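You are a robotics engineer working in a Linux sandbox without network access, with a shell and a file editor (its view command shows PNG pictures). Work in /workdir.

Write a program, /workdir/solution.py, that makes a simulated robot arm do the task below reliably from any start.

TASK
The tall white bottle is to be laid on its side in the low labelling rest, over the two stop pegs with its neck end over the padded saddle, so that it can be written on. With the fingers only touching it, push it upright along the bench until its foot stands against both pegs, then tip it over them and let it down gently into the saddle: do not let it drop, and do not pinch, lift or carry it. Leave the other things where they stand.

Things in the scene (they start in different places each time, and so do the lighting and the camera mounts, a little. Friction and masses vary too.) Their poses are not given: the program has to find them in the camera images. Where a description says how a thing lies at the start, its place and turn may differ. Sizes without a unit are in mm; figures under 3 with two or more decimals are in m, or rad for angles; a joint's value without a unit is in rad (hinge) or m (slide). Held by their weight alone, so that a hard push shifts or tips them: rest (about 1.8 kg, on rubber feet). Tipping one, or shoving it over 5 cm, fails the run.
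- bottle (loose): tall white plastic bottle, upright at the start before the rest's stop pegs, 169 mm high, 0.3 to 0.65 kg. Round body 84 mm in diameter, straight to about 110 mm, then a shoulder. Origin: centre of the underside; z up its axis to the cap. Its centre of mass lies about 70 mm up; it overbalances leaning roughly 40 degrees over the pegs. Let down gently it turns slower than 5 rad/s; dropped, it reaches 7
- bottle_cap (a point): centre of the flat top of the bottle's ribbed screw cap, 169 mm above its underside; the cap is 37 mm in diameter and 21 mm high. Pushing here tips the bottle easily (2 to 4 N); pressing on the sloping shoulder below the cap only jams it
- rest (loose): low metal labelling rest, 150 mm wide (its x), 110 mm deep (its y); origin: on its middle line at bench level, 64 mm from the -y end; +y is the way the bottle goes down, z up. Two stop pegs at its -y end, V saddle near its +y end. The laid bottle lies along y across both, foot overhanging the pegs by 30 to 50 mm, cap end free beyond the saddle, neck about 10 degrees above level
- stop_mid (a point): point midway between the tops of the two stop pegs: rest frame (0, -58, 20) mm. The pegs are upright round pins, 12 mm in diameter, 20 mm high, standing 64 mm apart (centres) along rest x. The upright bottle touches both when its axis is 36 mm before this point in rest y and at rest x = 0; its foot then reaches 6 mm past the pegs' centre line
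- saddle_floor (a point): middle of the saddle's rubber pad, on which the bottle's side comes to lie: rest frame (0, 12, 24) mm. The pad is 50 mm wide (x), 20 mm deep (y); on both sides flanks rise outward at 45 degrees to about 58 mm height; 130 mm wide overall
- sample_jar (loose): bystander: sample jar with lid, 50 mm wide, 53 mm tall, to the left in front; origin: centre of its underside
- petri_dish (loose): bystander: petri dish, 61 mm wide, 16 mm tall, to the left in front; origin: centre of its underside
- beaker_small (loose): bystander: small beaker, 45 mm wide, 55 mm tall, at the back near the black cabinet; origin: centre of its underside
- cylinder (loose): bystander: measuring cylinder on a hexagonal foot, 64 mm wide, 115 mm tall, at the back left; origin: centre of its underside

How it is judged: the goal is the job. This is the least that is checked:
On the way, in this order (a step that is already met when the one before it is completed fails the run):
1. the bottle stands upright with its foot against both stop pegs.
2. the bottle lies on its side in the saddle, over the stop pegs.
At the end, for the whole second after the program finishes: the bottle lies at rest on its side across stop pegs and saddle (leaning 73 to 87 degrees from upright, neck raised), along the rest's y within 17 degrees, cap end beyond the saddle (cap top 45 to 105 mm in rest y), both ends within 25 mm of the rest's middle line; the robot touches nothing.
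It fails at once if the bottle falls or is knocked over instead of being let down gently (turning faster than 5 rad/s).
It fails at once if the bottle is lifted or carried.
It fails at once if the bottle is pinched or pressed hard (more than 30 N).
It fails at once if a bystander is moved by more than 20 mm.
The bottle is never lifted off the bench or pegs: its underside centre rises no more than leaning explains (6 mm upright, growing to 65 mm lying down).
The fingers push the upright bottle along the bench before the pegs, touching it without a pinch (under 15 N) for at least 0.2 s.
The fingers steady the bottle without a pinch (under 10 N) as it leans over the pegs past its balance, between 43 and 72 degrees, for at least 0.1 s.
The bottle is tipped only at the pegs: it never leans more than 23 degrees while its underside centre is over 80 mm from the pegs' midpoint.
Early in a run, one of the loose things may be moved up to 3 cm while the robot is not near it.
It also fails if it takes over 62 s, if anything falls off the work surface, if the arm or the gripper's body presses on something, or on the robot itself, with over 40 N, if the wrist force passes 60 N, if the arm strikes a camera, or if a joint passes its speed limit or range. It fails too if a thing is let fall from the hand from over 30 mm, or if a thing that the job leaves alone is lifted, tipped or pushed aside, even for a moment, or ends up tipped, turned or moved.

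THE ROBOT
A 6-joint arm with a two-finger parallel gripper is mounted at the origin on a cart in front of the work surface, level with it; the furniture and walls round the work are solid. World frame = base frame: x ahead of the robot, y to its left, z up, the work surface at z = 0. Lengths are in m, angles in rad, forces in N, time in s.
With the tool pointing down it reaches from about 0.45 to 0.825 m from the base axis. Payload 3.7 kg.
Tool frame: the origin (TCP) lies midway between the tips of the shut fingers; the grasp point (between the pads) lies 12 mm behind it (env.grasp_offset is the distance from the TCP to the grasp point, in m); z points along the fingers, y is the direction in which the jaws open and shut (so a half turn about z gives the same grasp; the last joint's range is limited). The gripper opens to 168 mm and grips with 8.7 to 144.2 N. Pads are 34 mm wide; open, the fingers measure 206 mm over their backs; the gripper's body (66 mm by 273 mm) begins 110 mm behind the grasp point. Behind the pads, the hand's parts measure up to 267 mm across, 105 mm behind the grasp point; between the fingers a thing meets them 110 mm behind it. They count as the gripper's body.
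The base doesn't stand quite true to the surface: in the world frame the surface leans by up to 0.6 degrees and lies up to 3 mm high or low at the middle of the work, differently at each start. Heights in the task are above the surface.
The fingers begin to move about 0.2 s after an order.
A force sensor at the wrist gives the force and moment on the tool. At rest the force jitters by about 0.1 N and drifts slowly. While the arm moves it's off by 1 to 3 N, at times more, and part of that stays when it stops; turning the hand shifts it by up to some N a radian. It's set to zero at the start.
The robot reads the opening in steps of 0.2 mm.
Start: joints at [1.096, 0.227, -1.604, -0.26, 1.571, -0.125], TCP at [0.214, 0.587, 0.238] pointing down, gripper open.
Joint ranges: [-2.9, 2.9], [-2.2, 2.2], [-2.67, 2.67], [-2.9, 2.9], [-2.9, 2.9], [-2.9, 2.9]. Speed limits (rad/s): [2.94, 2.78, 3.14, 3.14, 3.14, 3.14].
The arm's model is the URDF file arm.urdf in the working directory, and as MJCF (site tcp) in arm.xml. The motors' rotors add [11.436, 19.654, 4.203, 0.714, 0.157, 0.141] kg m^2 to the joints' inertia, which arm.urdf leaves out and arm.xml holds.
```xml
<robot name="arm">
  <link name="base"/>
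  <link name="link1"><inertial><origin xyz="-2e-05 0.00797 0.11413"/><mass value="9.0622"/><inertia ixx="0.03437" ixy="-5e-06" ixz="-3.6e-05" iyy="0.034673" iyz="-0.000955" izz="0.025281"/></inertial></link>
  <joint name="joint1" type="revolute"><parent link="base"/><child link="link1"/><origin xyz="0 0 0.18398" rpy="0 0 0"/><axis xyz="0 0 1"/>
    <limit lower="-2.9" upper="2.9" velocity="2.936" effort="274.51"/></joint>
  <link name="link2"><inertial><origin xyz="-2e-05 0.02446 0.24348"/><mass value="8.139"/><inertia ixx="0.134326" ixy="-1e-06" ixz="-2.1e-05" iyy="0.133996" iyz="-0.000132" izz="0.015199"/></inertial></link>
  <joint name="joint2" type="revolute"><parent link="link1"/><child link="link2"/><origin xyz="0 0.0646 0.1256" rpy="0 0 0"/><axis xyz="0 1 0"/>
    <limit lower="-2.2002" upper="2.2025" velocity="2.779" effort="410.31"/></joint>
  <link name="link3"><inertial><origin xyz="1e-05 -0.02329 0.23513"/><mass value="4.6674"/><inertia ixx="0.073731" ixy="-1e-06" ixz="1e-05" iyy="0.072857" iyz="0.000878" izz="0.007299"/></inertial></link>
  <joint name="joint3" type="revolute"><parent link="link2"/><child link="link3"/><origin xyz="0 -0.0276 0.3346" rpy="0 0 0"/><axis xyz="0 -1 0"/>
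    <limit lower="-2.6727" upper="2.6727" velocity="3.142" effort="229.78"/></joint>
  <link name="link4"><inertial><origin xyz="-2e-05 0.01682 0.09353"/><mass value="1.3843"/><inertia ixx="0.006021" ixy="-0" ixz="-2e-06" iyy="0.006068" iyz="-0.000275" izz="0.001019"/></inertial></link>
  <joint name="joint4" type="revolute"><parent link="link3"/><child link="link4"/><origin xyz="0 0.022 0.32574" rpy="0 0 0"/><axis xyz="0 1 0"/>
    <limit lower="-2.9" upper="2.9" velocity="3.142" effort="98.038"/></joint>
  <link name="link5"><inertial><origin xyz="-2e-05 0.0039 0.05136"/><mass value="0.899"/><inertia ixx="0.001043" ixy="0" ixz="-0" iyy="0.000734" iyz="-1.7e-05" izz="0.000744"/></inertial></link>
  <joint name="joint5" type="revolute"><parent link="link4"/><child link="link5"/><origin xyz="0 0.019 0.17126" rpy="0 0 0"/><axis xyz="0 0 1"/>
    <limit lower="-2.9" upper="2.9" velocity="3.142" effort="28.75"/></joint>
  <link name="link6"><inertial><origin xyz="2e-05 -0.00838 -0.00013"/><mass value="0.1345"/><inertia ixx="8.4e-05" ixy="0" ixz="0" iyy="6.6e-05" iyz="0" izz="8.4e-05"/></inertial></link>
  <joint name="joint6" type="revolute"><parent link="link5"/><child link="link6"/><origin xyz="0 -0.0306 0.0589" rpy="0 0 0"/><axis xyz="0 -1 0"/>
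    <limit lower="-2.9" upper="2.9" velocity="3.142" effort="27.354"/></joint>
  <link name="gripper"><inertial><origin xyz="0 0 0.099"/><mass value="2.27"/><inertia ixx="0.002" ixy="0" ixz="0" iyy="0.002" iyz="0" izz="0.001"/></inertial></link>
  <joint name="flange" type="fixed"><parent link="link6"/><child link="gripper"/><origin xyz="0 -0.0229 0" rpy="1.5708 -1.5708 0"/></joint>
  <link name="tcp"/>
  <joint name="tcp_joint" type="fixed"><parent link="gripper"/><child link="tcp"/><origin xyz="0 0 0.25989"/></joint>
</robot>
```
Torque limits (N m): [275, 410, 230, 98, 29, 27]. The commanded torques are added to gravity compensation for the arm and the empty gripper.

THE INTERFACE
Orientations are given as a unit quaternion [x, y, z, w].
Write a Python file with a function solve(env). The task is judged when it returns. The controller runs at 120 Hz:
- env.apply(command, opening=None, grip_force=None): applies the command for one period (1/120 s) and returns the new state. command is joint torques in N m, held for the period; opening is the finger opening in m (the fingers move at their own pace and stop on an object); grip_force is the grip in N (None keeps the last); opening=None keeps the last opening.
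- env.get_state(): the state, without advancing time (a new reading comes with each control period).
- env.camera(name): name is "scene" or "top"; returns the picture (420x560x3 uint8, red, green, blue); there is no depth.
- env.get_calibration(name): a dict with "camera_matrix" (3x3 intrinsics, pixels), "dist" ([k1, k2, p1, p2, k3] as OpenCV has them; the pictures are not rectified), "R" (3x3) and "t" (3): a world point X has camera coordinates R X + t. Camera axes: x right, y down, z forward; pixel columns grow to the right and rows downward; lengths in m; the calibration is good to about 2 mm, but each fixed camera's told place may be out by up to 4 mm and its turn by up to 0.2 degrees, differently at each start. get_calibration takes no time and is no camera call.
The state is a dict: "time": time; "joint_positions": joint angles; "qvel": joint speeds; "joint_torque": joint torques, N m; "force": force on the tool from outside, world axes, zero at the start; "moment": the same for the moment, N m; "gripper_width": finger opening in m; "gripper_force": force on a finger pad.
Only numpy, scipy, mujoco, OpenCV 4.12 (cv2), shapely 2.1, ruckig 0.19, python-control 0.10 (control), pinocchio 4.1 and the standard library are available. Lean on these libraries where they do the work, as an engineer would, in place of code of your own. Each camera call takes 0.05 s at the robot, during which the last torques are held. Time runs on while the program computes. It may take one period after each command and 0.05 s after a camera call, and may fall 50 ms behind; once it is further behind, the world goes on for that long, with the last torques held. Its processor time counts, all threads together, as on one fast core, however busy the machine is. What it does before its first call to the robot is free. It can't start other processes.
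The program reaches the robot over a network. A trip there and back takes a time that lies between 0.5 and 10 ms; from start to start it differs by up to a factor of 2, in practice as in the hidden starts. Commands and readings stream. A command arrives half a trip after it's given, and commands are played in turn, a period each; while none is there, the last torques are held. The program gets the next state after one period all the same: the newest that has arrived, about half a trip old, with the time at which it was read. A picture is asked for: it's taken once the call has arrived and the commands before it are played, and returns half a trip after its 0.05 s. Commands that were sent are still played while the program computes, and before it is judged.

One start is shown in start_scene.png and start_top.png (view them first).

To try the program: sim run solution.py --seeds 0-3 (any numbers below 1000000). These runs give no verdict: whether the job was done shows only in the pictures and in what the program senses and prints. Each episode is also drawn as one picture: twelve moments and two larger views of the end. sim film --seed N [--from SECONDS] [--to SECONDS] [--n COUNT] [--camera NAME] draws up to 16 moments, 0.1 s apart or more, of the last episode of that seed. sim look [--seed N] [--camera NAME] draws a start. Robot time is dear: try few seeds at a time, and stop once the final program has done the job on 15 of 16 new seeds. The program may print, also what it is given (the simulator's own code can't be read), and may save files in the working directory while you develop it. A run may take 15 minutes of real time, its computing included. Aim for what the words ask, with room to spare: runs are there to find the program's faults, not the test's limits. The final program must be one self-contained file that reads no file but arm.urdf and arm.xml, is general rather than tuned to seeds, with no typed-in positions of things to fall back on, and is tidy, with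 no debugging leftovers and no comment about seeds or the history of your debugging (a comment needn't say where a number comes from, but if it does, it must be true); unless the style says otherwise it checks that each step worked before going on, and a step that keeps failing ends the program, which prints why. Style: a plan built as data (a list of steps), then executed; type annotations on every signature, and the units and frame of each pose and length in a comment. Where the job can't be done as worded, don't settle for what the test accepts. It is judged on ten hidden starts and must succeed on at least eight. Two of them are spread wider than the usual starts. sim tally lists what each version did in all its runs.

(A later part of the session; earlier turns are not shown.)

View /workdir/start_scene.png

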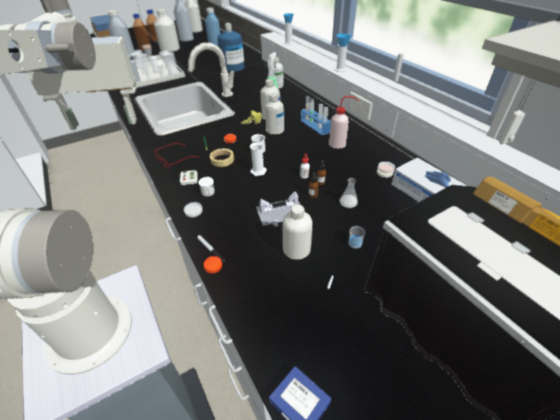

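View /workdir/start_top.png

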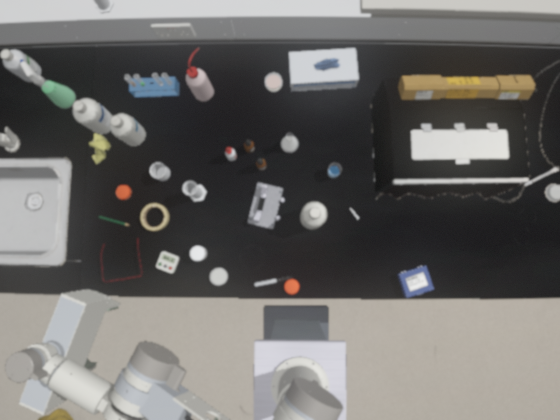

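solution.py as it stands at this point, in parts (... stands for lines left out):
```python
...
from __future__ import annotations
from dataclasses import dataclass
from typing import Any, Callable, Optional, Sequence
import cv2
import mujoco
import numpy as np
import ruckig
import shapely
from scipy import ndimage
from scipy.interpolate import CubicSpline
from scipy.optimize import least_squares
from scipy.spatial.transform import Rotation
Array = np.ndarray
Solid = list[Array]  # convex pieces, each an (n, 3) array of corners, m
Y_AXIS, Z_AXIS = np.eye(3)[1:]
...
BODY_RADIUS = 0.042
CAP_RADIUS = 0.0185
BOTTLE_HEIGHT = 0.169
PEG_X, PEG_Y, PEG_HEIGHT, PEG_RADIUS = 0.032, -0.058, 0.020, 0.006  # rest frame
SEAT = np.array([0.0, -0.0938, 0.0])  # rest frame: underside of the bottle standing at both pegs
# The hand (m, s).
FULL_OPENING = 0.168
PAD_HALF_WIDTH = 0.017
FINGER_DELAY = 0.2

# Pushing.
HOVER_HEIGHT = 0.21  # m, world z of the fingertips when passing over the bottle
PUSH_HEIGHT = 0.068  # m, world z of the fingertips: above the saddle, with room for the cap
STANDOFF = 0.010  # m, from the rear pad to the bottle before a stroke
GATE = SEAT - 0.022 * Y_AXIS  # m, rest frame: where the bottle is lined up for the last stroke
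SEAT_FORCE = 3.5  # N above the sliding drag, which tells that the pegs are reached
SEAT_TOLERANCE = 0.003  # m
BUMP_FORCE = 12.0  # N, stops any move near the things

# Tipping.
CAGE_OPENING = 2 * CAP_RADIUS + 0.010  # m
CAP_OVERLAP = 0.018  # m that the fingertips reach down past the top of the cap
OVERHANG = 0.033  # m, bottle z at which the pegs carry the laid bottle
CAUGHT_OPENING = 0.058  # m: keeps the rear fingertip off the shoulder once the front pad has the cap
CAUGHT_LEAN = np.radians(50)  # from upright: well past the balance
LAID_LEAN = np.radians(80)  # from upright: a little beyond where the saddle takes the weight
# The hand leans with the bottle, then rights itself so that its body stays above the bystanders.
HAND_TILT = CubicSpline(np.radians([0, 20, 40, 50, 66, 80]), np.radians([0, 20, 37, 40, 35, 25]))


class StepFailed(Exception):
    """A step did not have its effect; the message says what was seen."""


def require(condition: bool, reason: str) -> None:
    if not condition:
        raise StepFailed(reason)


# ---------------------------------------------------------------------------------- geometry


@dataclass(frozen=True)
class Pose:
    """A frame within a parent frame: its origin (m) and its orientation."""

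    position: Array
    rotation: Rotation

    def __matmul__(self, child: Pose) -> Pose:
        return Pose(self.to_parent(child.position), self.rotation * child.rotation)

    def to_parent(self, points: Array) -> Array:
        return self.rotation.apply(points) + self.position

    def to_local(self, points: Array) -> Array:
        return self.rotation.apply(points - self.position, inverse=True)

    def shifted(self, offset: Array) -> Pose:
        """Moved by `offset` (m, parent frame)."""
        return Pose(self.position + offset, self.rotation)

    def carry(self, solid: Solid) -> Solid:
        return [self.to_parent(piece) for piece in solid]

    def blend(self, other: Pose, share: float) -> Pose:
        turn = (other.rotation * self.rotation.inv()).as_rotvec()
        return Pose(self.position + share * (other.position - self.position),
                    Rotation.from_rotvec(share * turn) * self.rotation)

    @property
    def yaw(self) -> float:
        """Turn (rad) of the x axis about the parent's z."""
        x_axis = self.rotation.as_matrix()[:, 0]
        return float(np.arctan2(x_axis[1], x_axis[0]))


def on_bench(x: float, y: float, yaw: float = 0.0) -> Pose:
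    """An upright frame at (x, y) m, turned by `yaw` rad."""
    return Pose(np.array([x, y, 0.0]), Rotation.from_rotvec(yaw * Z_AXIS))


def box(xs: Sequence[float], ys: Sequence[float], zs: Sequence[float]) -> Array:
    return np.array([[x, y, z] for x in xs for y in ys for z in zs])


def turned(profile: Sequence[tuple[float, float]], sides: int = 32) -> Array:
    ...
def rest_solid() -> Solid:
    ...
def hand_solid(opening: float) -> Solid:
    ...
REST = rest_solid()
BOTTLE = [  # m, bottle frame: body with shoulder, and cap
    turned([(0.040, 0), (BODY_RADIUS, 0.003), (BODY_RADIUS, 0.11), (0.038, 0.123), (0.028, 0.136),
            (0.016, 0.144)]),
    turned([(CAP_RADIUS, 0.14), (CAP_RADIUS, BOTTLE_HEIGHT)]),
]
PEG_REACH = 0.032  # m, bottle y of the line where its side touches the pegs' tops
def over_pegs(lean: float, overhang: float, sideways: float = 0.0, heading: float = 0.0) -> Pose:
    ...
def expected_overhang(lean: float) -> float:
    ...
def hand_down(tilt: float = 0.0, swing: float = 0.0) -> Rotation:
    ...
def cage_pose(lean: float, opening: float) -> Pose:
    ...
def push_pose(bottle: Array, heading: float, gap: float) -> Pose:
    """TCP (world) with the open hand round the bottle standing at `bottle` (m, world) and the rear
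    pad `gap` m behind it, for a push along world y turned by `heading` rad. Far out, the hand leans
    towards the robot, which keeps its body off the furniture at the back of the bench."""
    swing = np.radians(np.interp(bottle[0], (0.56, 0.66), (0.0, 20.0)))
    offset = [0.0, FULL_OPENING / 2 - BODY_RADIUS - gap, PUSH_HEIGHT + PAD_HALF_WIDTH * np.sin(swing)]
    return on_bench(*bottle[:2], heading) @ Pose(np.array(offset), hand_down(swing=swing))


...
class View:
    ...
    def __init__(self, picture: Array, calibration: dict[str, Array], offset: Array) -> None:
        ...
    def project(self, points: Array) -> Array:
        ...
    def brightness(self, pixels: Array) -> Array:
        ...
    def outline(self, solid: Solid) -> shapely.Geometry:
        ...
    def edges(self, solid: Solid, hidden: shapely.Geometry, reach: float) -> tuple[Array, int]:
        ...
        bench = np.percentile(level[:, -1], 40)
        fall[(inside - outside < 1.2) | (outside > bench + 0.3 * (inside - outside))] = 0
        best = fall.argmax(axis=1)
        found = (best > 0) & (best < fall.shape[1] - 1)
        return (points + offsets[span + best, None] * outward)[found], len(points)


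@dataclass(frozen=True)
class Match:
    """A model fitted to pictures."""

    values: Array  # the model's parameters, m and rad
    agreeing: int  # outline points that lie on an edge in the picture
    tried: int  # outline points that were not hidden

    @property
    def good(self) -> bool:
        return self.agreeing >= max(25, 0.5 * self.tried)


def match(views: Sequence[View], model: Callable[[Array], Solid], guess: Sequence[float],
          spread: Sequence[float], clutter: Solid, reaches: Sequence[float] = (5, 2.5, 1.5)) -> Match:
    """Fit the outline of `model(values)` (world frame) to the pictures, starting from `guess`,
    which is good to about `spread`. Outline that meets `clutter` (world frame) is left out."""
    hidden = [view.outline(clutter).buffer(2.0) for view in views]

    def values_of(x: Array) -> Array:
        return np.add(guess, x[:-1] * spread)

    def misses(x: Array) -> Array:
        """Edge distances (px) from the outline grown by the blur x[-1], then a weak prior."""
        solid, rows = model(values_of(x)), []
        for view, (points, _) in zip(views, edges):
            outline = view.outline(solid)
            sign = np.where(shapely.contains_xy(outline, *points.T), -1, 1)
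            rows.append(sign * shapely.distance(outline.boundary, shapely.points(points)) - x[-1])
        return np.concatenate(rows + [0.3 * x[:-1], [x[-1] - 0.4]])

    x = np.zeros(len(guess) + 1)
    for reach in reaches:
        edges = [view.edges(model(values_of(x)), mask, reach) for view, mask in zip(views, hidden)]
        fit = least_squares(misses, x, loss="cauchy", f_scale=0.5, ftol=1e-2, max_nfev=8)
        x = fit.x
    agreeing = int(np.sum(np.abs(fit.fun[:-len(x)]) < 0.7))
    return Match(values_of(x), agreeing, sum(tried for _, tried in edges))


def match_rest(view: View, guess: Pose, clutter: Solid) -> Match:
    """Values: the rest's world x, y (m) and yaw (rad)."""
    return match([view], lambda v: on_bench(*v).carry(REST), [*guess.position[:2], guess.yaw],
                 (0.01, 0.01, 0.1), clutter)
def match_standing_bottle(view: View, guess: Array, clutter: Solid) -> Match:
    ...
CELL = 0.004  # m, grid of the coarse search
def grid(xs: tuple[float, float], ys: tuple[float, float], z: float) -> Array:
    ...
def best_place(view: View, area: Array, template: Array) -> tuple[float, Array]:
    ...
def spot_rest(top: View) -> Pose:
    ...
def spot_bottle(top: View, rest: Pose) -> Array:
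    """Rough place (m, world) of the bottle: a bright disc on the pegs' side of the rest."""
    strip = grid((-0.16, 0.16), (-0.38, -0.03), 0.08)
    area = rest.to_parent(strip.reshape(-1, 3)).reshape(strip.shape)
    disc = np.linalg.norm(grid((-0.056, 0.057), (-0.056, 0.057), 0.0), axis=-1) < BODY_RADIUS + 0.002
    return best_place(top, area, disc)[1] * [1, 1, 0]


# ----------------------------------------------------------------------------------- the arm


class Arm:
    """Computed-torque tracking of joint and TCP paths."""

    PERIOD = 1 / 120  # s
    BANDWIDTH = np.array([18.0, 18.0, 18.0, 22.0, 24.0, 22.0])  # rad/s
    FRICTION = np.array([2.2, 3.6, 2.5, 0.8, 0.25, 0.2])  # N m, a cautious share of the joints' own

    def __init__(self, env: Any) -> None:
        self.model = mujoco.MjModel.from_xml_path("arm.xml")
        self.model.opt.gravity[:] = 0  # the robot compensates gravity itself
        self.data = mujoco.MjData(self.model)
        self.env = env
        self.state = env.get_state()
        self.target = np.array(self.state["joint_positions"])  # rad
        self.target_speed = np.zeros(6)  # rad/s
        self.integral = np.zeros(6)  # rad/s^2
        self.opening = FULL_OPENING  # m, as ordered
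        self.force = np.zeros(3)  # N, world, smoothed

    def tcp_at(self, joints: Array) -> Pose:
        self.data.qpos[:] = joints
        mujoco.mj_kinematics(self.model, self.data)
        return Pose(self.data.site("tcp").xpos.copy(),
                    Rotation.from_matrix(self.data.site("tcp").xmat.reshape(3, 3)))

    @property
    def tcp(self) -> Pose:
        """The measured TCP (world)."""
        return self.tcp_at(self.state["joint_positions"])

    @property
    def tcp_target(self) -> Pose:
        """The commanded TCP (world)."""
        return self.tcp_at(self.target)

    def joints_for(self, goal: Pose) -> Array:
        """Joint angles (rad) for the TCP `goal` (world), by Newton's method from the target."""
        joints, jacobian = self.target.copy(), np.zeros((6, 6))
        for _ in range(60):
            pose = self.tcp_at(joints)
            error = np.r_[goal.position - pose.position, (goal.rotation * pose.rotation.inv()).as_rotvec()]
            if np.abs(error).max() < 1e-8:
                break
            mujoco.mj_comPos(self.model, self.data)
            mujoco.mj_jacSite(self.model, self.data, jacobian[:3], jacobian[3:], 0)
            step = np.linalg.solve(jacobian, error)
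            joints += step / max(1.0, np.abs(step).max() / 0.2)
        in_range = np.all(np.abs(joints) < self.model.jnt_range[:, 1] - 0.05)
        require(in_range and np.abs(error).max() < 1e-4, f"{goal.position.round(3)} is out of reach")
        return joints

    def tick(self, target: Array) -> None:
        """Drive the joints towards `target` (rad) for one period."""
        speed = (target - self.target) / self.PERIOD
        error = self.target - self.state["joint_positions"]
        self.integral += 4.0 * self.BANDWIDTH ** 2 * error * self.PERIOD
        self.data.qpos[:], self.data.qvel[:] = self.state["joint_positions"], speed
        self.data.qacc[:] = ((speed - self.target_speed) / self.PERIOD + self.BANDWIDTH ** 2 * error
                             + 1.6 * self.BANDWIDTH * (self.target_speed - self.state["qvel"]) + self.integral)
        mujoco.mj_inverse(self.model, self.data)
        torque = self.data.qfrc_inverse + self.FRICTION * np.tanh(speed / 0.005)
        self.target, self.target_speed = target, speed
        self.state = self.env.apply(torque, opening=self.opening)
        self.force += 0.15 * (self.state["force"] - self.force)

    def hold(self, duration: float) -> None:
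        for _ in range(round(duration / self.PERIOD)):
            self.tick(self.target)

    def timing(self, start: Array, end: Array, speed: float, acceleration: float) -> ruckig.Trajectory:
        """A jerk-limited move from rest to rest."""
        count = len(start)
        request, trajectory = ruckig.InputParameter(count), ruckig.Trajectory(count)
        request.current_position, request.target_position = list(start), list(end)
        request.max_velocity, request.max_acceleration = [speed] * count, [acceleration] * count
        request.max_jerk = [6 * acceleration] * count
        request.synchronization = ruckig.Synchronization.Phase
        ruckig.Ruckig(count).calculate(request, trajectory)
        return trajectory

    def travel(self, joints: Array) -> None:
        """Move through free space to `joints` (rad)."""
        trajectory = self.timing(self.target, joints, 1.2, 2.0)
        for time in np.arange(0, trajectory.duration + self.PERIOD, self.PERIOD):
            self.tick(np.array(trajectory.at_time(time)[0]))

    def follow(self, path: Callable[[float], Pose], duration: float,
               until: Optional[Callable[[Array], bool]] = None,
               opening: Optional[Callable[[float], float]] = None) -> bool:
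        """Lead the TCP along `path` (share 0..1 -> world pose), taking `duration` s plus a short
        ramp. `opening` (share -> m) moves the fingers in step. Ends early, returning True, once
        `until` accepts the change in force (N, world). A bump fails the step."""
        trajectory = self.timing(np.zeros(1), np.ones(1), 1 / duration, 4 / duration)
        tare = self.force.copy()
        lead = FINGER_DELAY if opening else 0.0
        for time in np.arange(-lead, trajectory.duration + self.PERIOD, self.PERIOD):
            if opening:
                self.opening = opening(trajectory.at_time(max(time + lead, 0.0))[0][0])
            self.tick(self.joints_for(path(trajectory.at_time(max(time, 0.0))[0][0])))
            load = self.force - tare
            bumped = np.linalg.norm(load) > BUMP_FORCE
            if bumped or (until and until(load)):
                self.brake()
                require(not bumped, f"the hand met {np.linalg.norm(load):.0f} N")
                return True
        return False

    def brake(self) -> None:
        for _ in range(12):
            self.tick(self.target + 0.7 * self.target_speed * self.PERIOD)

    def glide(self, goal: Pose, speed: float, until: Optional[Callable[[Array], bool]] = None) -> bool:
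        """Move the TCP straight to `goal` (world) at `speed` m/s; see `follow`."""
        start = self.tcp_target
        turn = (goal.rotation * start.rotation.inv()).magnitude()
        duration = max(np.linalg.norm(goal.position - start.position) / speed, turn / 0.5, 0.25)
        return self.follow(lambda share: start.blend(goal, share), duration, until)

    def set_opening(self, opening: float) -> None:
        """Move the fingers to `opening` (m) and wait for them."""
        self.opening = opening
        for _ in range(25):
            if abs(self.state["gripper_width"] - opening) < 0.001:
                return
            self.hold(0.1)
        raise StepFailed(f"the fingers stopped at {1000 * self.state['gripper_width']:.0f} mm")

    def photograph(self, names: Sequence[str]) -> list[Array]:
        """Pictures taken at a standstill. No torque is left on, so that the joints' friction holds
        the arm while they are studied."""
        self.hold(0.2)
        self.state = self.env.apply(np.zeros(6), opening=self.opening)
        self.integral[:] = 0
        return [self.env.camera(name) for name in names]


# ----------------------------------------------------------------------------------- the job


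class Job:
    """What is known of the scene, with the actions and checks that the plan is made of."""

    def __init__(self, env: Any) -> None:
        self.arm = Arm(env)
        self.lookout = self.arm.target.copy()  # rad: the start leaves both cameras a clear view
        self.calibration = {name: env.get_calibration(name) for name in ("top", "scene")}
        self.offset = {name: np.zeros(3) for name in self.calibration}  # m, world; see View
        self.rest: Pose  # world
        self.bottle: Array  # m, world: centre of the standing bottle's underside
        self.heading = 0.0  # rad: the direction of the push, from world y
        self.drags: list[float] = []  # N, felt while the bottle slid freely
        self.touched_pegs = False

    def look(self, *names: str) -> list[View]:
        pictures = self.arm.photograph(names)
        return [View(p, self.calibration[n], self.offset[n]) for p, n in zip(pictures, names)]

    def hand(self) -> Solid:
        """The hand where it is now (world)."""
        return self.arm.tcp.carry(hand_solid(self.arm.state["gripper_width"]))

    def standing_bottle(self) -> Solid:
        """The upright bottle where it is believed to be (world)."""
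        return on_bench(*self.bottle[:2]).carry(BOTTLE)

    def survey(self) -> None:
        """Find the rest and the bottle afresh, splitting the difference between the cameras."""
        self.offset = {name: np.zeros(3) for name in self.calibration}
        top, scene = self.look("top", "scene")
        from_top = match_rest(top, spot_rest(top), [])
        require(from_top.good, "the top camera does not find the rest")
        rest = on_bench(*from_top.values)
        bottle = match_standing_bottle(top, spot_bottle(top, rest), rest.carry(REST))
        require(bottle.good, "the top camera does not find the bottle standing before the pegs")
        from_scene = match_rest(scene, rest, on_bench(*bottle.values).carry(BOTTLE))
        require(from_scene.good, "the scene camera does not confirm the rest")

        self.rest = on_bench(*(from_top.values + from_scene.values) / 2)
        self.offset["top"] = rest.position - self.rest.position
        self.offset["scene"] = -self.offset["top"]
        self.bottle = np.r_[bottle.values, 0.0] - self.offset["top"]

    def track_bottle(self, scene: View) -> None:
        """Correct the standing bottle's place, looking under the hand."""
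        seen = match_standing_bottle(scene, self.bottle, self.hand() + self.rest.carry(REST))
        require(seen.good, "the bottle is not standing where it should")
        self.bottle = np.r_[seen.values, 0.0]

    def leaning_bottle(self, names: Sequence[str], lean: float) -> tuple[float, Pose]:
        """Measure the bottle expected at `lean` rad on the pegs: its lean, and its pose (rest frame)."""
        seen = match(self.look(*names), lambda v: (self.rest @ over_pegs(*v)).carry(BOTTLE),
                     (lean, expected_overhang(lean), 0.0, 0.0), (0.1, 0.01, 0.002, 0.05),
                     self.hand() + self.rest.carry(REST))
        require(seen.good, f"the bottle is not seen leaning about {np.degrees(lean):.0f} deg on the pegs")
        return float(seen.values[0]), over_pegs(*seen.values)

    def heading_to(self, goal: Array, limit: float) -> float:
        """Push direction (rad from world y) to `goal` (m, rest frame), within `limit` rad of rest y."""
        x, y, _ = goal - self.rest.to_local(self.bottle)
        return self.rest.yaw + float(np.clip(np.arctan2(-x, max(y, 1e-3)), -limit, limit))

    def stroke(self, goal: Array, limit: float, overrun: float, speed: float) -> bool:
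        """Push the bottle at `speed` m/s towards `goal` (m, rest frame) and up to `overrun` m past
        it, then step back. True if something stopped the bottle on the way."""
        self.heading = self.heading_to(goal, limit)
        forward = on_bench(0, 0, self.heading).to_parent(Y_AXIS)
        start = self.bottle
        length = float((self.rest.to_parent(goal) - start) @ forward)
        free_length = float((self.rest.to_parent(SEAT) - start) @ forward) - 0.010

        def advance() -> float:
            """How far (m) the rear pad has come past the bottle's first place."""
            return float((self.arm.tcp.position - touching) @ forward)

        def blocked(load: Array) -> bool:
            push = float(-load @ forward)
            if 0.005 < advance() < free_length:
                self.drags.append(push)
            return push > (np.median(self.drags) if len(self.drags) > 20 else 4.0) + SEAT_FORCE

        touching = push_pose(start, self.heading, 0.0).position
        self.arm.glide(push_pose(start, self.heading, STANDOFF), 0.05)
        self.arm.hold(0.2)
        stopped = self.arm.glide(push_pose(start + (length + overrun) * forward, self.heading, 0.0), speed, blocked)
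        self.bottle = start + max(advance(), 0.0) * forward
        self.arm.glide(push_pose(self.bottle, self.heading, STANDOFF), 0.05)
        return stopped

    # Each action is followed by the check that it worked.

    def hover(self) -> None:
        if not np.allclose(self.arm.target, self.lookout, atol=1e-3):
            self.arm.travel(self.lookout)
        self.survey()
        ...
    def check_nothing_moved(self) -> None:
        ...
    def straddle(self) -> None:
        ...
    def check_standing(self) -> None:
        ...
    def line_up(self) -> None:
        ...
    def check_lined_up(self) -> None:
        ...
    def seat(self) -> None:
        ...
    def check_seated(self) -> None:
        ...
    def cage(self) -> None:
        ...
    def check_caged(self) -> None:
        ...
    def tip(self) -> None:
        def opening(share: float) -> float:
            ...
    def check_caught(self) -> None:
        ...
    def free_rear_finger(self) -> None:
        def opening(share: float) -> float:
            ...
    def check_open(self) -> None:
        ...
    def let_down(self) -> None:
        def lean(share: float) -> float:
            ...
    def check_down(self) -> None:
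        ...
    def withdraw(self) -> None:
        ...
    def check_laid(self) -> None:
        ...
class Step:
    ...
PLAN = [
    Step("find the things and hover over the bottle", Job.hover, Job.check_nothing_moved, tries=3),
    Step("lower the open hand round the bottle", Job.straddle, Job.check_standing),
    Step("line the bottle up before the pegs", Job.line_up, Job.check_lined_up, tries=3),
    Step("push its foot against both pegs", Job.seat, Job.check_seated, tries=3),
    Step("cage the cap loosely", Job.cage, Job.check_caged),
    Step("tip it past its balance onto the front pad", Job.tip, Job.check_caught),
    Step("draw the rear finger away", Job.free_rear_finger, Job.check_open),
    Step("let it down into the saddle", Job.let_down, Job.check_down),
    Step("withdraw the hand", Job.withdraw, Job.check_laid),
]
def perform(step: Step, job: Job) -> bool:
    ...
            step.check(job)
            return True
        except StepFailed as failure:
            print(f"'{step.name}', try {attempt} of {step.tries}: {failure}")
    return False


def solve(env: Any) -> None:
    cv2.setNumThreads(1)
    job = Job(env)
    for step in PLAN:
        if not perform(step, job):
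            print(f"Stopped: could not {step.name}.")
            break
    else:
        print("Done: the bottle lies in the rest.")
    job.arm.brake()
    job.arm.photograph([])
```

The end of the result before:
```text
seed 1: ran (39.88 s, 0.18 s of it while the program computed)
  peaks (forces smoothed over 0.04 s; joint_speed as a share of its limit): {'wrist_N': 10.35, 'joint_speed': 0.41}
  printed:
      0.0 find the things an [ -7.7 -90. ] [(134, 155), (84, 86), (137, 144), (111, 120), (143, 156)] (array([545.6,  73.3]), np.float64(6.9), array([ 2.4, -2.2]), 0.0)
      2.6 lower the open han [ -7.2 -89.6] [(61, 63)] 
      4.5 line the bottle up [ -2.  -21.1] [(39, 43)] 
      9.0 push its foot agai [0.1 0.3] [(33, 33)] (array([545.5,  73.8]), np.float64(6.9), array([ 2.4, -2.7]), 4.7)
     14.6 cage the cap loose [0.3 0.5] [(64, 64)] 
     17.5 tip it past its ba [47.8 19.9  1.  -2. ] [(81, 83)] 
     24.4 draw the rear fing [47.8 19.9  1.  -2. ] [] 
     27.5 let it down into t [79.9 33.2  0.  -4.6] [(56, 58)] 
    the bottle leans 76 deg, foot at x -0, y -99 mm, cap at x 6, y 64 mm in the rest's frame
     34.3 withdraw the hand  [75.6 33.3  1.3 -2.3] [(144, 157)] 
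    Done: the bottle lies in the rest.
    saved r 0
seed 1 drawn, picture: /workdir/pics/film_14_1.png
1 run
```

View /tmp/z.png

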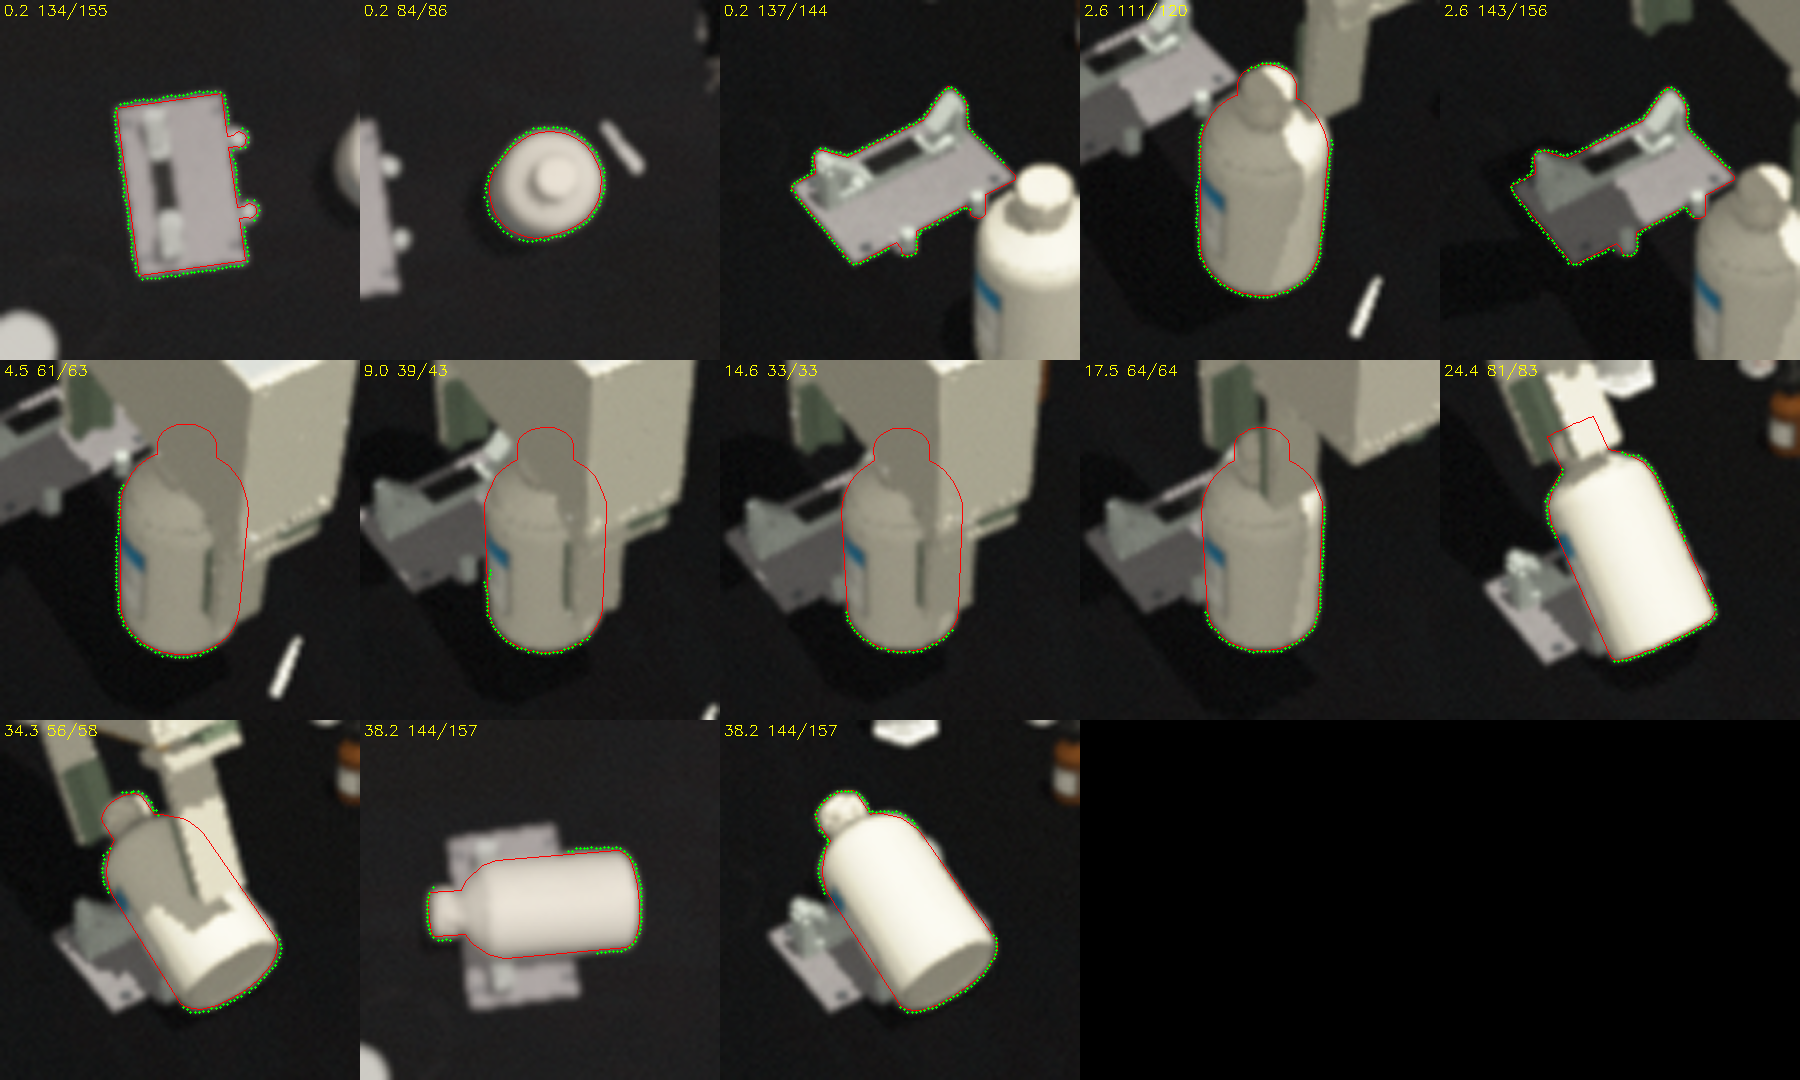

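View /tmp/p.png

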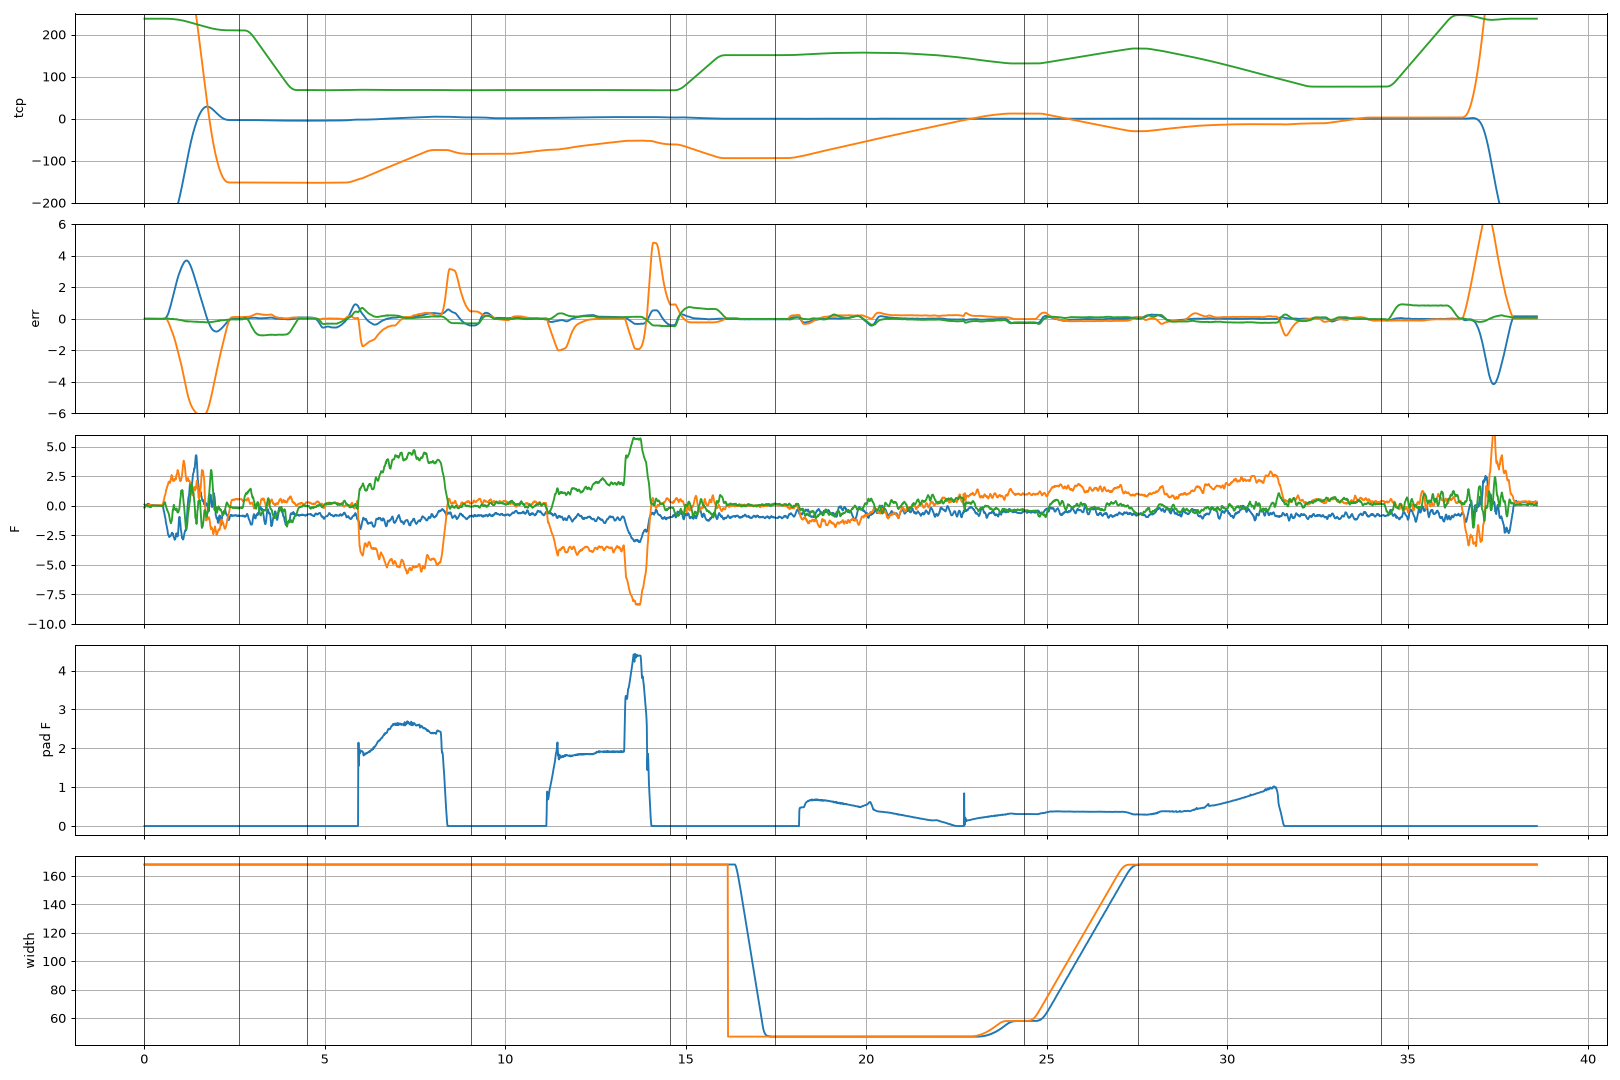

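```bash
cd /workdir; python - <<'E'
s=open('solution.py').read()
def rep(a,b):
    global s
    assert s.count(a)==1,(s.count(a),a); s=s.replace(a,b)
rep("PUSH_HEIGHT = 0.068  # m, world z of the fingertips: above the saddle, with room for the cap\n",
"""PUSH_HEIGHT = 0.057  # m, world z of the rear fingertip: low, but with room for the cap under the hand
PUSH_TILT = np.radians(-5)  # so that the rear pad pushes with its tip and the front one clears the saddle
""")
rep("BUMP_FORCE = 12.0  # N, stops any move near the things\n","BUMP_FORCE = 13.0  # N at the wrist, stops any move near the things\nTOUCH_FORCE = 0.02  # N on the pads, below which they are free\n")
rep("LAID_LEAN = np.radians(80)","LAID_LEAN = np.radians(79)  # from upright: about where the saddle takes the weight\nLAST_LEAN = np.radians(84)")
rep("  # from upright: a little beyond where the saddle takes the weight","  # from upright: where the hand gives up feeling for the saddle")
rep('''def require(condition: bool, reason: str) -> None:
    if not condition:
        raise StepFailed(reason)
''','''class Lost(StepFailed):
    """The things are not where they were believed to be."""


def require(condition: bool, reason: str, failure: type[StepFailed] = StepFailed) -> None:
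    if not condition:
        raise failure(reason)
''')
rep('''    offset = [0.0, FULL_OPENING / 2 - BODY_RADIUS - gap, PUSH_HEIGHT + PAD_HALF_WIDTH * np.sin(swing)]
    return on_bench(*bottle[:2], heading) @ Pose(np.array(offset), hand_down(swing=swing))
''','''    hand = hand_down(PUSH_TILT, swing)
    rear_tip = np.array([0.0, -BODY_RADIUS - gap, PUSH_HEIGHT])
    return on_bench(*bottle[:2], heading) @ Pose(rear_tip - hand.apply(FULL_OPENING / 2 * Y_AXIS), hand)
''')
rep('''    def values_of(x: Array) -> Array:
        return np.add(guess, x[:-1] * spread)

    def misses(x: Array) -> Array:
        """Edge distances (px) from the outline grown by the blur x[-1], then a weak prior."""
        solid, rows = model(values_of(x)), []
        for view, (points, _) in zip(views, edges):
''','''    count = len(guess)  # the unknowns x: steps from the guess in spreads, then each view's glare in px

    def values_of(x: Array) -> Array:
        return np.add(guess, x[:count] * spread)

    def misses(x: Array) -> Array:
        """Distances (px) of the edges from the outline grown by the glare, then a weak prior."""
        solid, rows = model(values_of(x)), []
        for view, (points, _), glare in zip(views, edges, x[count:]):
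''')
rep("hidden = [view.outline(clutter).buffer(2.0) for view in views]\n\n","hidden = [view.outline(clutter).buffer(2.0) for view in views]\n")
rep("shapely.points(points)) - x[-1])","shapely.points(points)) - glare)")
rep("[0.3 * x[:-1], [x[-1] - 0.4]]","[0.3 * x[:count], x[count:] - 0.4]")
rep("x = np.zeros(len(guess) + 1)","x = np.zeros(count + len(views))")
rep("        self.force = np.zeros(3)  # N, world, smoothed\n","        self.force = np.zeros(3)  # N, world: at the wrist, smoothed\n        self.pad_force = 0.0  # N, smoothed\n")
rep("""        self.force += 0.15 * (self.state["force"] - self.force)
""","""        self.force += 0.15 * (self.state["force"] - self.force)
        self.pad_force += 0.15 * (self.state["gripper_force"] - self.pad_force)

    @property
    def touching(self) -> bool:
        return self.pad_force > TOUCH_FORCE
""")
rep("        self.touched_pegs = False\n","        self.touched_pegs = False\n        self.lean = 0.0  # rad: the lean of the bottle that the hand's place goes with\n")
rep('require(seen.good, "the bottle is not standing where it should")','require(seen.good, "the bottle is not standing where it should", Lost)')
a=s.index("    # Each action is followed"); b=s.index("@dataclass(frozen=True)\nclass Step:")
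s=s[:a]+'''    def lead_to(self, lean: float, opening: Callable[[float], float], duration: float,
                until: Optional[Callable[[Array], bool]] = None) -> None:
        """Take the hand along the cap's arc to `lean` rad; see `Arm.follow`."""
        start = self.lean

        def path(share: float) -> Pose:
            self.lean = start + share * (lean - start)
            return self.rest @ cage_pose(self.lean, opening(share))

        self.arm.follow(path, duration, until, opening)

    def clear_view(self) -> None:
        """Go straight up to above the bottle, then back to the lookout."""
        pose = self.arm.tcp_target
        rise = HOVER_HEIGHT - pose.carry(hand_solid(FULL_OPENING)[2:])[0][:, 2].min()
        self.arm.glide(pose.shifted(max(rise, 0.0) * Z_AXIS), 0.12)
        self.arm.travel(self.lookout)

    def start_over(self) -> None:
        """Find the things again and return to pushing."""
        self.clear_view()
        self.hover()
        self.straddle()
        self.line_up()

    # Each action is followed by the check that it worked.

    def hover(self) -> None:
        self.survey()
        self.heading = self.heading_to(GATE, np.radians(45))
        above = push_pose(self.bottle, self.heading, STANDOFF).shifted((HOVER_HEIGHT - PUSH_HEIGHT) * Z_AXIS)
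        self.arm.travel(self.arm.joints_for(above))

    def check_nothing_moved(self) -> None:
        scene, = self.look("scene")
        surveyed = self.bottle
        self.track_bottle(scene)
        require(np.linalg.norm(self.bottle - surveyed) < 0.008, "the bottle has been moved", Lost)
        rest = match_rest(scene, self.rest, self.hand() + self.standing_bottle())
        shift = np.linalg.norm(rest.values[:2] - self.rest.position[:2])
        require(rest.good and shift < 0.003, "the rest has been moved", Lost)

    def straddle(self) -> None:
        self.arm.glide(push_pose(self.bottle, self.heading, STANDOFF), 0.12)

    def check_free(self) -> None:
        require(not self.arm.touching, "a finger rests against something", Lost)

    def line_up(self) -> None:
        if self.rest.to_local(self.bottle)[1] < GATE[1] - 0.003:
            self.stroke(GATE, np.radians(45), 0.0, 0.035)

    def check_lined_up(self) -> None:
        self.track_bottle(*self.look("scene"))
        x, y, _ = SEAT - self.rest.to_local(self.bottle)
        require(y < 0.035 and abs(x) < 0.015, f"the bottle is {1000 * x:.0f}, {1000 * y:.0f} mm from the pegs")

    def seat(self) -> None:
        self.touched_pegs = self.stroke(SEAT, np.radians(30), 0.016, 0.012)

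    def check_seated(self) -> None:
        """Once seated, the touch tells the pegs' place along rest y better than the cameras do."""
        require(self.touched_pegs, "the pegs were not felt", Lost)
        felt = self.rest.to_local(self.bottle) - SEAT
        self.track_bottle(*self.look("scene"))
        x, y, _ = self.rest.to_local(self.bottle) - SEAT
        report = f"the bottle stopped {1000 * x:.0f}, {1000 * y:.0f} mm from its seat"
        require(abs(y) < abs(x) + 2 * SEAT_TOLERANCE, report, Lost)
        require(abs(x) < SEAT_TOLERANCE, report)
        correction = self.rest.rotation.apply(felt[1] * Y_AXIS)
        self.rest = self.rest.shifted(correction)
        self.bottle = self.bottle + correction
        self.offset = {name: offset - correction for name, offset in self.offset.items()}

    def cage(self) -> None:
        self.arm.glide(self.rest @ cage_pose(0.0, CAGE_OPENING), 0.08)
        self.arm.set_opening(CAGE_OPENING)

    def check_caged(self) -> None:
        self.track_bottle(*self.look("scene"))
        off = np.linalg.norm(self.rest.to_local(self.bottle) - SEAT)
        require(off < 3 * SEAT_TOLERANCE, f"the bottle stands {1000 * off:.0f} mm from its seat")

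    def tip(self) -> None:
        widening = CAUGHT_OPENING - CAGE_OPENING  # m, during the last 15 % of the way
        self.lead_to(CAUGHT_LEAN, lambda share: CAGE_OPENING + widening * max(0, (share - 0.85) / 0.15) ** 2, 6.0)

    def check_caught(self) -> None:
        lean, _ = self.leaning_bottle(["scene"], CAUGHT_LEAN)
        require(abs(lean - CAUGHT_LEAN) < np.radians(12), f"the bottle leans {np.degrees(lean):.0f} deg")
        require(self.arm.touching, "the cap does not rest on the front pad")

    def free_rear_finger(self) -> None:
        self.lead_to(CAUGHT_LEAN, lambda share: CAUGHT_OPENING + share * (FULL_OPENING - CAUGHT_OPENING), 2.2)

    def check_open(self) -> None:
        self.arm.set_opening(FULL_OPENING)
        require(self.arm.touching, "the cap has left the front pad")

    def let_down(self) -> None:
        self.lead_to(LAST_LEAN, lambda _: FULL_OPENING, 5.0, until=lambda _: not self.arm.touching)

    def check_down(self) -> None:
        self.arm.hold(0.3)
        require(not self.arm.touching, "the cap still rests on the front pad")
        require(self.lean > np.radians(66), f"the pad lost the cap at {np.degrees(self.lean):.0f} deg")

    def withdraw(self) -> None:
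        self.arm.glide(self.arm.tcp_target.shifted(self.rest.rotation.apply(0.015 * Y_AXIS)), 0.02)
        self.clear_view()

    def check_laid(self) -> None:
        lean, bottle = self.leaning_bottle(["top", "scene"], LAID_LEAN)
        foot, cap = 1000 * bottle.position, 1000 * bottle.to_parent(BOTTLE_HEIGHT * Z_AXIS)  # mm, rest frame
        report = (f"the bottle leans {np.degrees(lean):.0f} deg, foot at x {foot[0]:.0f}, y {foot[1]:.0f} mm, "
                  f"cap at x {cap[0]:.0f}, y {cap[1]:.0f} mm in the rest's frame")
        require(73 < np.degrees(lean) < 87 and 45 < cap[1] < 105 and max(abs(foot[0]), abs(cap[0])) < 25, report)
        print(report)


'''+s[b:]
rep('''        rise = HOVER_HEIGHT - pose.carry(hand_solid(FULL_OPENING)[2:])[0][:, 2].min()
''','''        rise = HOVER_HEIGHT - np.vstack(pose.carry(hand_solid(FULL_OPENING)))[:, 2].min()
''')
a=s.index("@dataclass(frozen=True)\nclass Step:"); b=s.index("def solve(")
s=s[:a]+'''@dataclass(frozen=True)
class Step:
    name: str
    action: Callable[[Job], None]
    check: Callable[[Job], None]
    tries: int = 1
    when_lost: Optional[Callable[[Job], None]] = None  # done before the next try after a `Lost`


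PLAN = [
    Step("find the things and hover over the bottle", Job.hover, Job.check_nothing_moved, 3, Job.clear_view),
    Step("lower the open hand round the bottle", Job.straddle, Job.check_free, 2, Job.start_over),
    Step("line the bottle up before the pegs", Job.line_up, Job.check_lined_up, 3, Job.start_over),
    Step("push its foot against both pegs", Job.seat, Job.check_seated, 3, Job.start_over),
    Step("cage the cap loosely", Job.cage, Job.check_caged),
    Step("tip it past its balance onto the front pad", Job.tip, Job.check_caught),
    Step("draw the rear finger away", Job.free_rear_finger, Job.check_open),
    Step("let it down into the saddle", Job.let_down, Job.check_down, 3),
    Step("withdraw the hand", Job.withdraw, Job.check_laid),
]


def perform(step: Step, job: Job) -> bool:
    """Try the step until its check passes; False if it keeps failing."""
    lost = False
    for attempt in range(1, step.tries + 1):
        try:
            if lost and step.when_lost:
                step.when_lost(job)
            step.action(job)
            step.check(job)
            return True
        except StepFailed as failure:
            print(f"'{step.name}', try {attempt} of {step.tries}: {failure}")
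            lost = isinstance(failure, Lost)
    return False


'''+s[b:]
rep('''                require(not bumped, f"the hand met {np.linalg.norm(load):.0f} N")''','''                require(not bumped, f"the hand met {np.linalg.norm(load):.0f} N", Lost)''')
open('solution.py','w').write(s)
E
cat > dev/geo.py <<'E'
import sys,pickle,numpy as np,shapely,mujoco
sys.path.insert(0,'.'); import solution as S
class E:
    def get_state(s): return dict(joint_positions=np.array([1.096,0.227,-1.604,-0.26,1.571,-0.125]))
arm=S.Arm(E()); q0=arm.target.copy()
d=pickle.load(open('data/g1.pkl','rb')); V=S.View(d['scene'][0],d['scene_cal'],np.zeros(3))
def vis(solid,cl):
    o=V.outline(solid).exterior; return int(o.difference(V.outline(cl).buffer(2)).length)
def dense(p):
    P=np.array([a+(b-a)*u for a in p for b in p for u in np.linspace(0,1,30)]); return P
rows=[]
for x in(.45,.5,.58,.66,.7):
 for y in(-.12,-.06,.05,.15,.27):
  out=[]
  for yaw in(-28,-10,13):
    R=S.on_bench(x,y,np.radians(yaw)); r=[]
    for loc in(S.GATE,S.SEAT):
        b=R.to_parent(loc); h=S.push_pose(b,R.yaw,.01); r.append(vis(S.on_bench(*b[:2]).carry(S.BOTTLE),h.carry(S.hand_solid(.168))+R.carry(S.REST)))
    h=R@S.cage_pose(S.CAUGHT_LEAN,.058); r.append(vis((R@S.over_pegs(S.CAUGHT_LEAN,.02)).carry(S.BOTTLE),h.carry(S.hand_solid(.058))+R.carry(S.REST)))
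    b=R.to_parent(S.SEAT-[0,.11,0]); h=S.push_pose(b,R.yaw,.01); H=np.vstack([dense(p) for p in h.carry(S.hand_solid(.168))[1:]])
    cab=np.linalg.norm(np.maximum(np.c_[.662-H[:,0],H[:,1]+.255,H[:,2]-.26],0),axis=1).min()
    h2=h.shifted(np.array([0,0,.153])); r.append(vis(R.carry(S.REST),h2.carry(S.hand_solid(.168))+S.on_bench(*b[:2]).carry(S.BOTTLE)))
    try:
        arm.target=q0.copy(); arm.target=arm.joints_for(h2); q=arm.joints_for(h); arm.tcp_at(q); j4=arm.data.xpos[4].copy(); rr=f'{np.hypot(*j4[:2]):.2f},{j4[2]:.2f}'
        for l in np.radians([0,30,50,84]): arm.target=arm.joints_for(R@S.cage_pose(l,.168))
    except S.StepFailed as e: rr='UNREACH'
    out.append(f'{r} b({b[0]:.2f},{b[1]:.2f}) cab{cab*1e3:3.0f} {rr}')
  print(x,y,' | '.join(out))
E
python dev/geo.py
```

```text
0.45 -0.12 [29, 21, 79, 82] b(0.35,-0.30) cab219 0.23,0.38 | [36, 27, 79, 112] b(0.41,-0.32) cab199 0.29,0.39 | [53, 34, 78, 191] b(0.50,-0.32) cab106 0.36,0.39
0.45 -0.06 [34, 26, 74, 92] b(0.35,-0.24) cab246 0.20,0.38 | [34, 26, 74, 101] b(0.41,-0.26) cab210 0.26,0.39 | [48, 32, 75, 189] b(0.50,-0.26) cab106 0.33,0.39
0.45 0.05 [30, 23, 68, 109] b(0.35,-0.13) cab297 UNREACH | [35, 30, 69, 84] b(0.41,-0.15) cab229 0.21,0.38 | [42, 29, 71, 175] b(0.50,-0.15) cab106 0.29,0.39
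0.45 0.15 [35, 30, 57, 108] b(0.35,-0.03) cab344 UNREACH | [49, 46, 56, 83] b(0.41,-0.05) cab249 0.19,0.38 | [38, 26, 67, 164] b(0.50,-0.05) cab142 0.27,0.39
0.45 0.27 [36, 35, 53, 116] b(0.35,0.09) cab402 UNREACH | [56, 48, 48, 78] b(0.41,0.07) cab308 0.19,0.37 | [35, 34, 58, 137] b(0.50,0.07) cab238 0.27,0.38
0.5 -0.12 [0, 0, 81, 23] b(0.40,-0.30) cab173 0.27,0.38 | [38, 29, 74, 142] b(0.46,-0.32) cab150 0.33,0.39 | [54, 35, 93, 194] b(0.55,-0.32) cab 56 0.40,0.39
0.5 -0.06 [29, 27, 73, 64] b(0.40,-0.24) cab202 0.24,0.38 | [34, 26, 72, 128] b(0.46,-0.26) cab160 0.30,0.39 | [49, 33, 88, 185] b(0.55,-0.26) cab 56 0.37,0.39
0.5 0.05 [35, 30, 67, 86] b(0.40,-0.13) cab253 0.20,0.38 | [29, 22, 67, 104] b(0.46,-0.15) cab180 0.26,0.38 | [43, 29, 80, 171] b(0.55,-0.15) cab 56 0.33,0.39
0.5 0.15 [39, 42, 55, 92] b(0.40,-0.03) cab300 0.18,0.37 | [47, 44, 55, 86] b(0.46,-0.05) cab202 0.24,0.38 | [38, 27, 75, 161] b(0.55,-0.05) cab109 0.32,0.39
0.5 0.27 [35, 35, 50, 93] b(0.40,0.09) cab362 0.19,0.37 | [55, 47, 48, 83] b(0.46,0.07) cab271 0.24,0.37 | [37, 34, 65, 146] b(0.55,0.07) cab220 0.32,0.38
0.58 -0.12 [32, 25, 74, 83] b(0.48,-0.30) cab103 0.34,0.38 | [45, 30, 71, 189] b(0.54,-0.32) cab 71 0.40,0.39 | [55, 35, 99, 187] b(0.63,-0.32) cab  3 0.42,0.35
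0.58 -0.06 [36, 30, 71, 61] b(0.48,-0.24) cab131 0.31,0.38 | [36, 28, 68, 181] b(0.54,-0.26) cab 82 0.37,0.38 | [50, 33, 94, 178] b(0.63,-0.26) cab  3 0.39,0.35
0.58 0.05 [28, 35, 61, 52] b(0.48,-0.13) cab183 0.27,0.37 | [30, 24, 64, 141] b(0.54,-0.15) cab101 0.33,0.38 | [43, 29, 87, 165] b(0.63,-0.15) cab  4 0.35,0.34
0.58 0.15 [51, 47, 52, 83] b(0.48,-0.03) cab230 0.26,0.37 | [35, 30, 54, 104] b(0.54,-0.05) cab131 0.32,0.38 | [39, 27, 82, 155] b(0.63,-0.05) cab 86 0.33,0.33
0.58 0.27 [53, 47, 47, 73] b(0.48,0.09) cab302 0.27,0.37 | [38, 44, 47, 84] b(0.54,0.07) cab224 0.32,0.37 | [35, 25, 73, 146] b(0.63,0.07) cab202 0.33,0.32
0.66 -0.12 [26, 15, 72, 117] b(0.56,-0.30) cab 34 0.40,0.38 | [44, 28, 75, 183] b(0.62,-0.32) cab 22 0.41,0.33 | [55, 35, 99, 181] b(0.71,-0.32) cab  0 0.46,0.32
0.66 -0.06 [23, 27, 68, 94] b(0.56,-0.24) cab 62 0.38,0.37 | [42, 28, 67, 175] b(0.62,-0.26) cab 30 0.38,0.33 | [51, 33, 96, 172] b(0.71,-0.26) cab  0 0.43,0.31
0.66 0.05 [47, 52, 55, 79] b(0.56,-0.13) cab114 0.35,0.37 | [31, 24, 62, 147] b(0.62,-0.15) cab 45 0.35,0.32 | [44, 30, 91, 160] b(0.71,-0.15) cab  0 0.40,0.30
0.66 0.15 [56, 58, 47, 80] b(0.56,-0.03) cab165 0.33,0.37 | [39, 43, 53, 103] b(0.62,-0.05) cab103 0.33,0.32 | [39, 27, 86, 150] b(0.71,-0.05) cab 67 0.38,0.29
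0.66 0.27 [55, 50, 44, 84] b(0.56,0.09) cab257 UNREACH | [54, 44, 47, 86] b(0.62,0.07) cab216 0.34,0.31 | [35, 25, 75, 141] b(0.71,0.07) cab182 0.38,0.29
0.7 -0.12 [25, 30, 70, 106] b(0.60,-0.30) cab 17 0.40,0.34 | [42, 28, 84, 180] b(0.66,-0.32) cab  0 0.41,0.29 | [54, 35, 97, 179] b(0.75,-0.32) cab  0 0.50,0.32
0.7 -0.06 [37, 39, 67, 90] b(0.60,-0.24) cab 44 0.37,0.34 | [42, 29, 74, 173] b(0.66,-0.26) cab  0 0.39,0.29 | [51, 33, 94, 170] b(0.75,-0.26) cab  0 0.47,0.31
0.7 0.05 [53, 57, 54, 78] b(0.60,-0.13) cab 93 0.35,0.33 | [33, 25, 61, 145] b(0.66,-0.15) cab 23 0.35,0.28 | [44, 30, 89, 157] b(0.75,-0.15) cab  0 0.44,0.30
0.7 0.15 [63, 60, 48, 74] b(0.60,-0.03) cab152 UNREACH | [53, 53, 53, 102] b(0.66,-0.05) cab 95 0.34,0.28 | [39, 27, 85, 148] b(0.75,-0.05) cab 59 0.42,0.29
0.7 0.27 [54, 53, 43, 82] b(0.60,0.09) cab256 UNREACH | [63, 53, 47, 86] b(0.66,0.07) cab214 UNREACH | [35, 25, 77, 139] b(0.75,0.07) cab177 0.42,0.29
```

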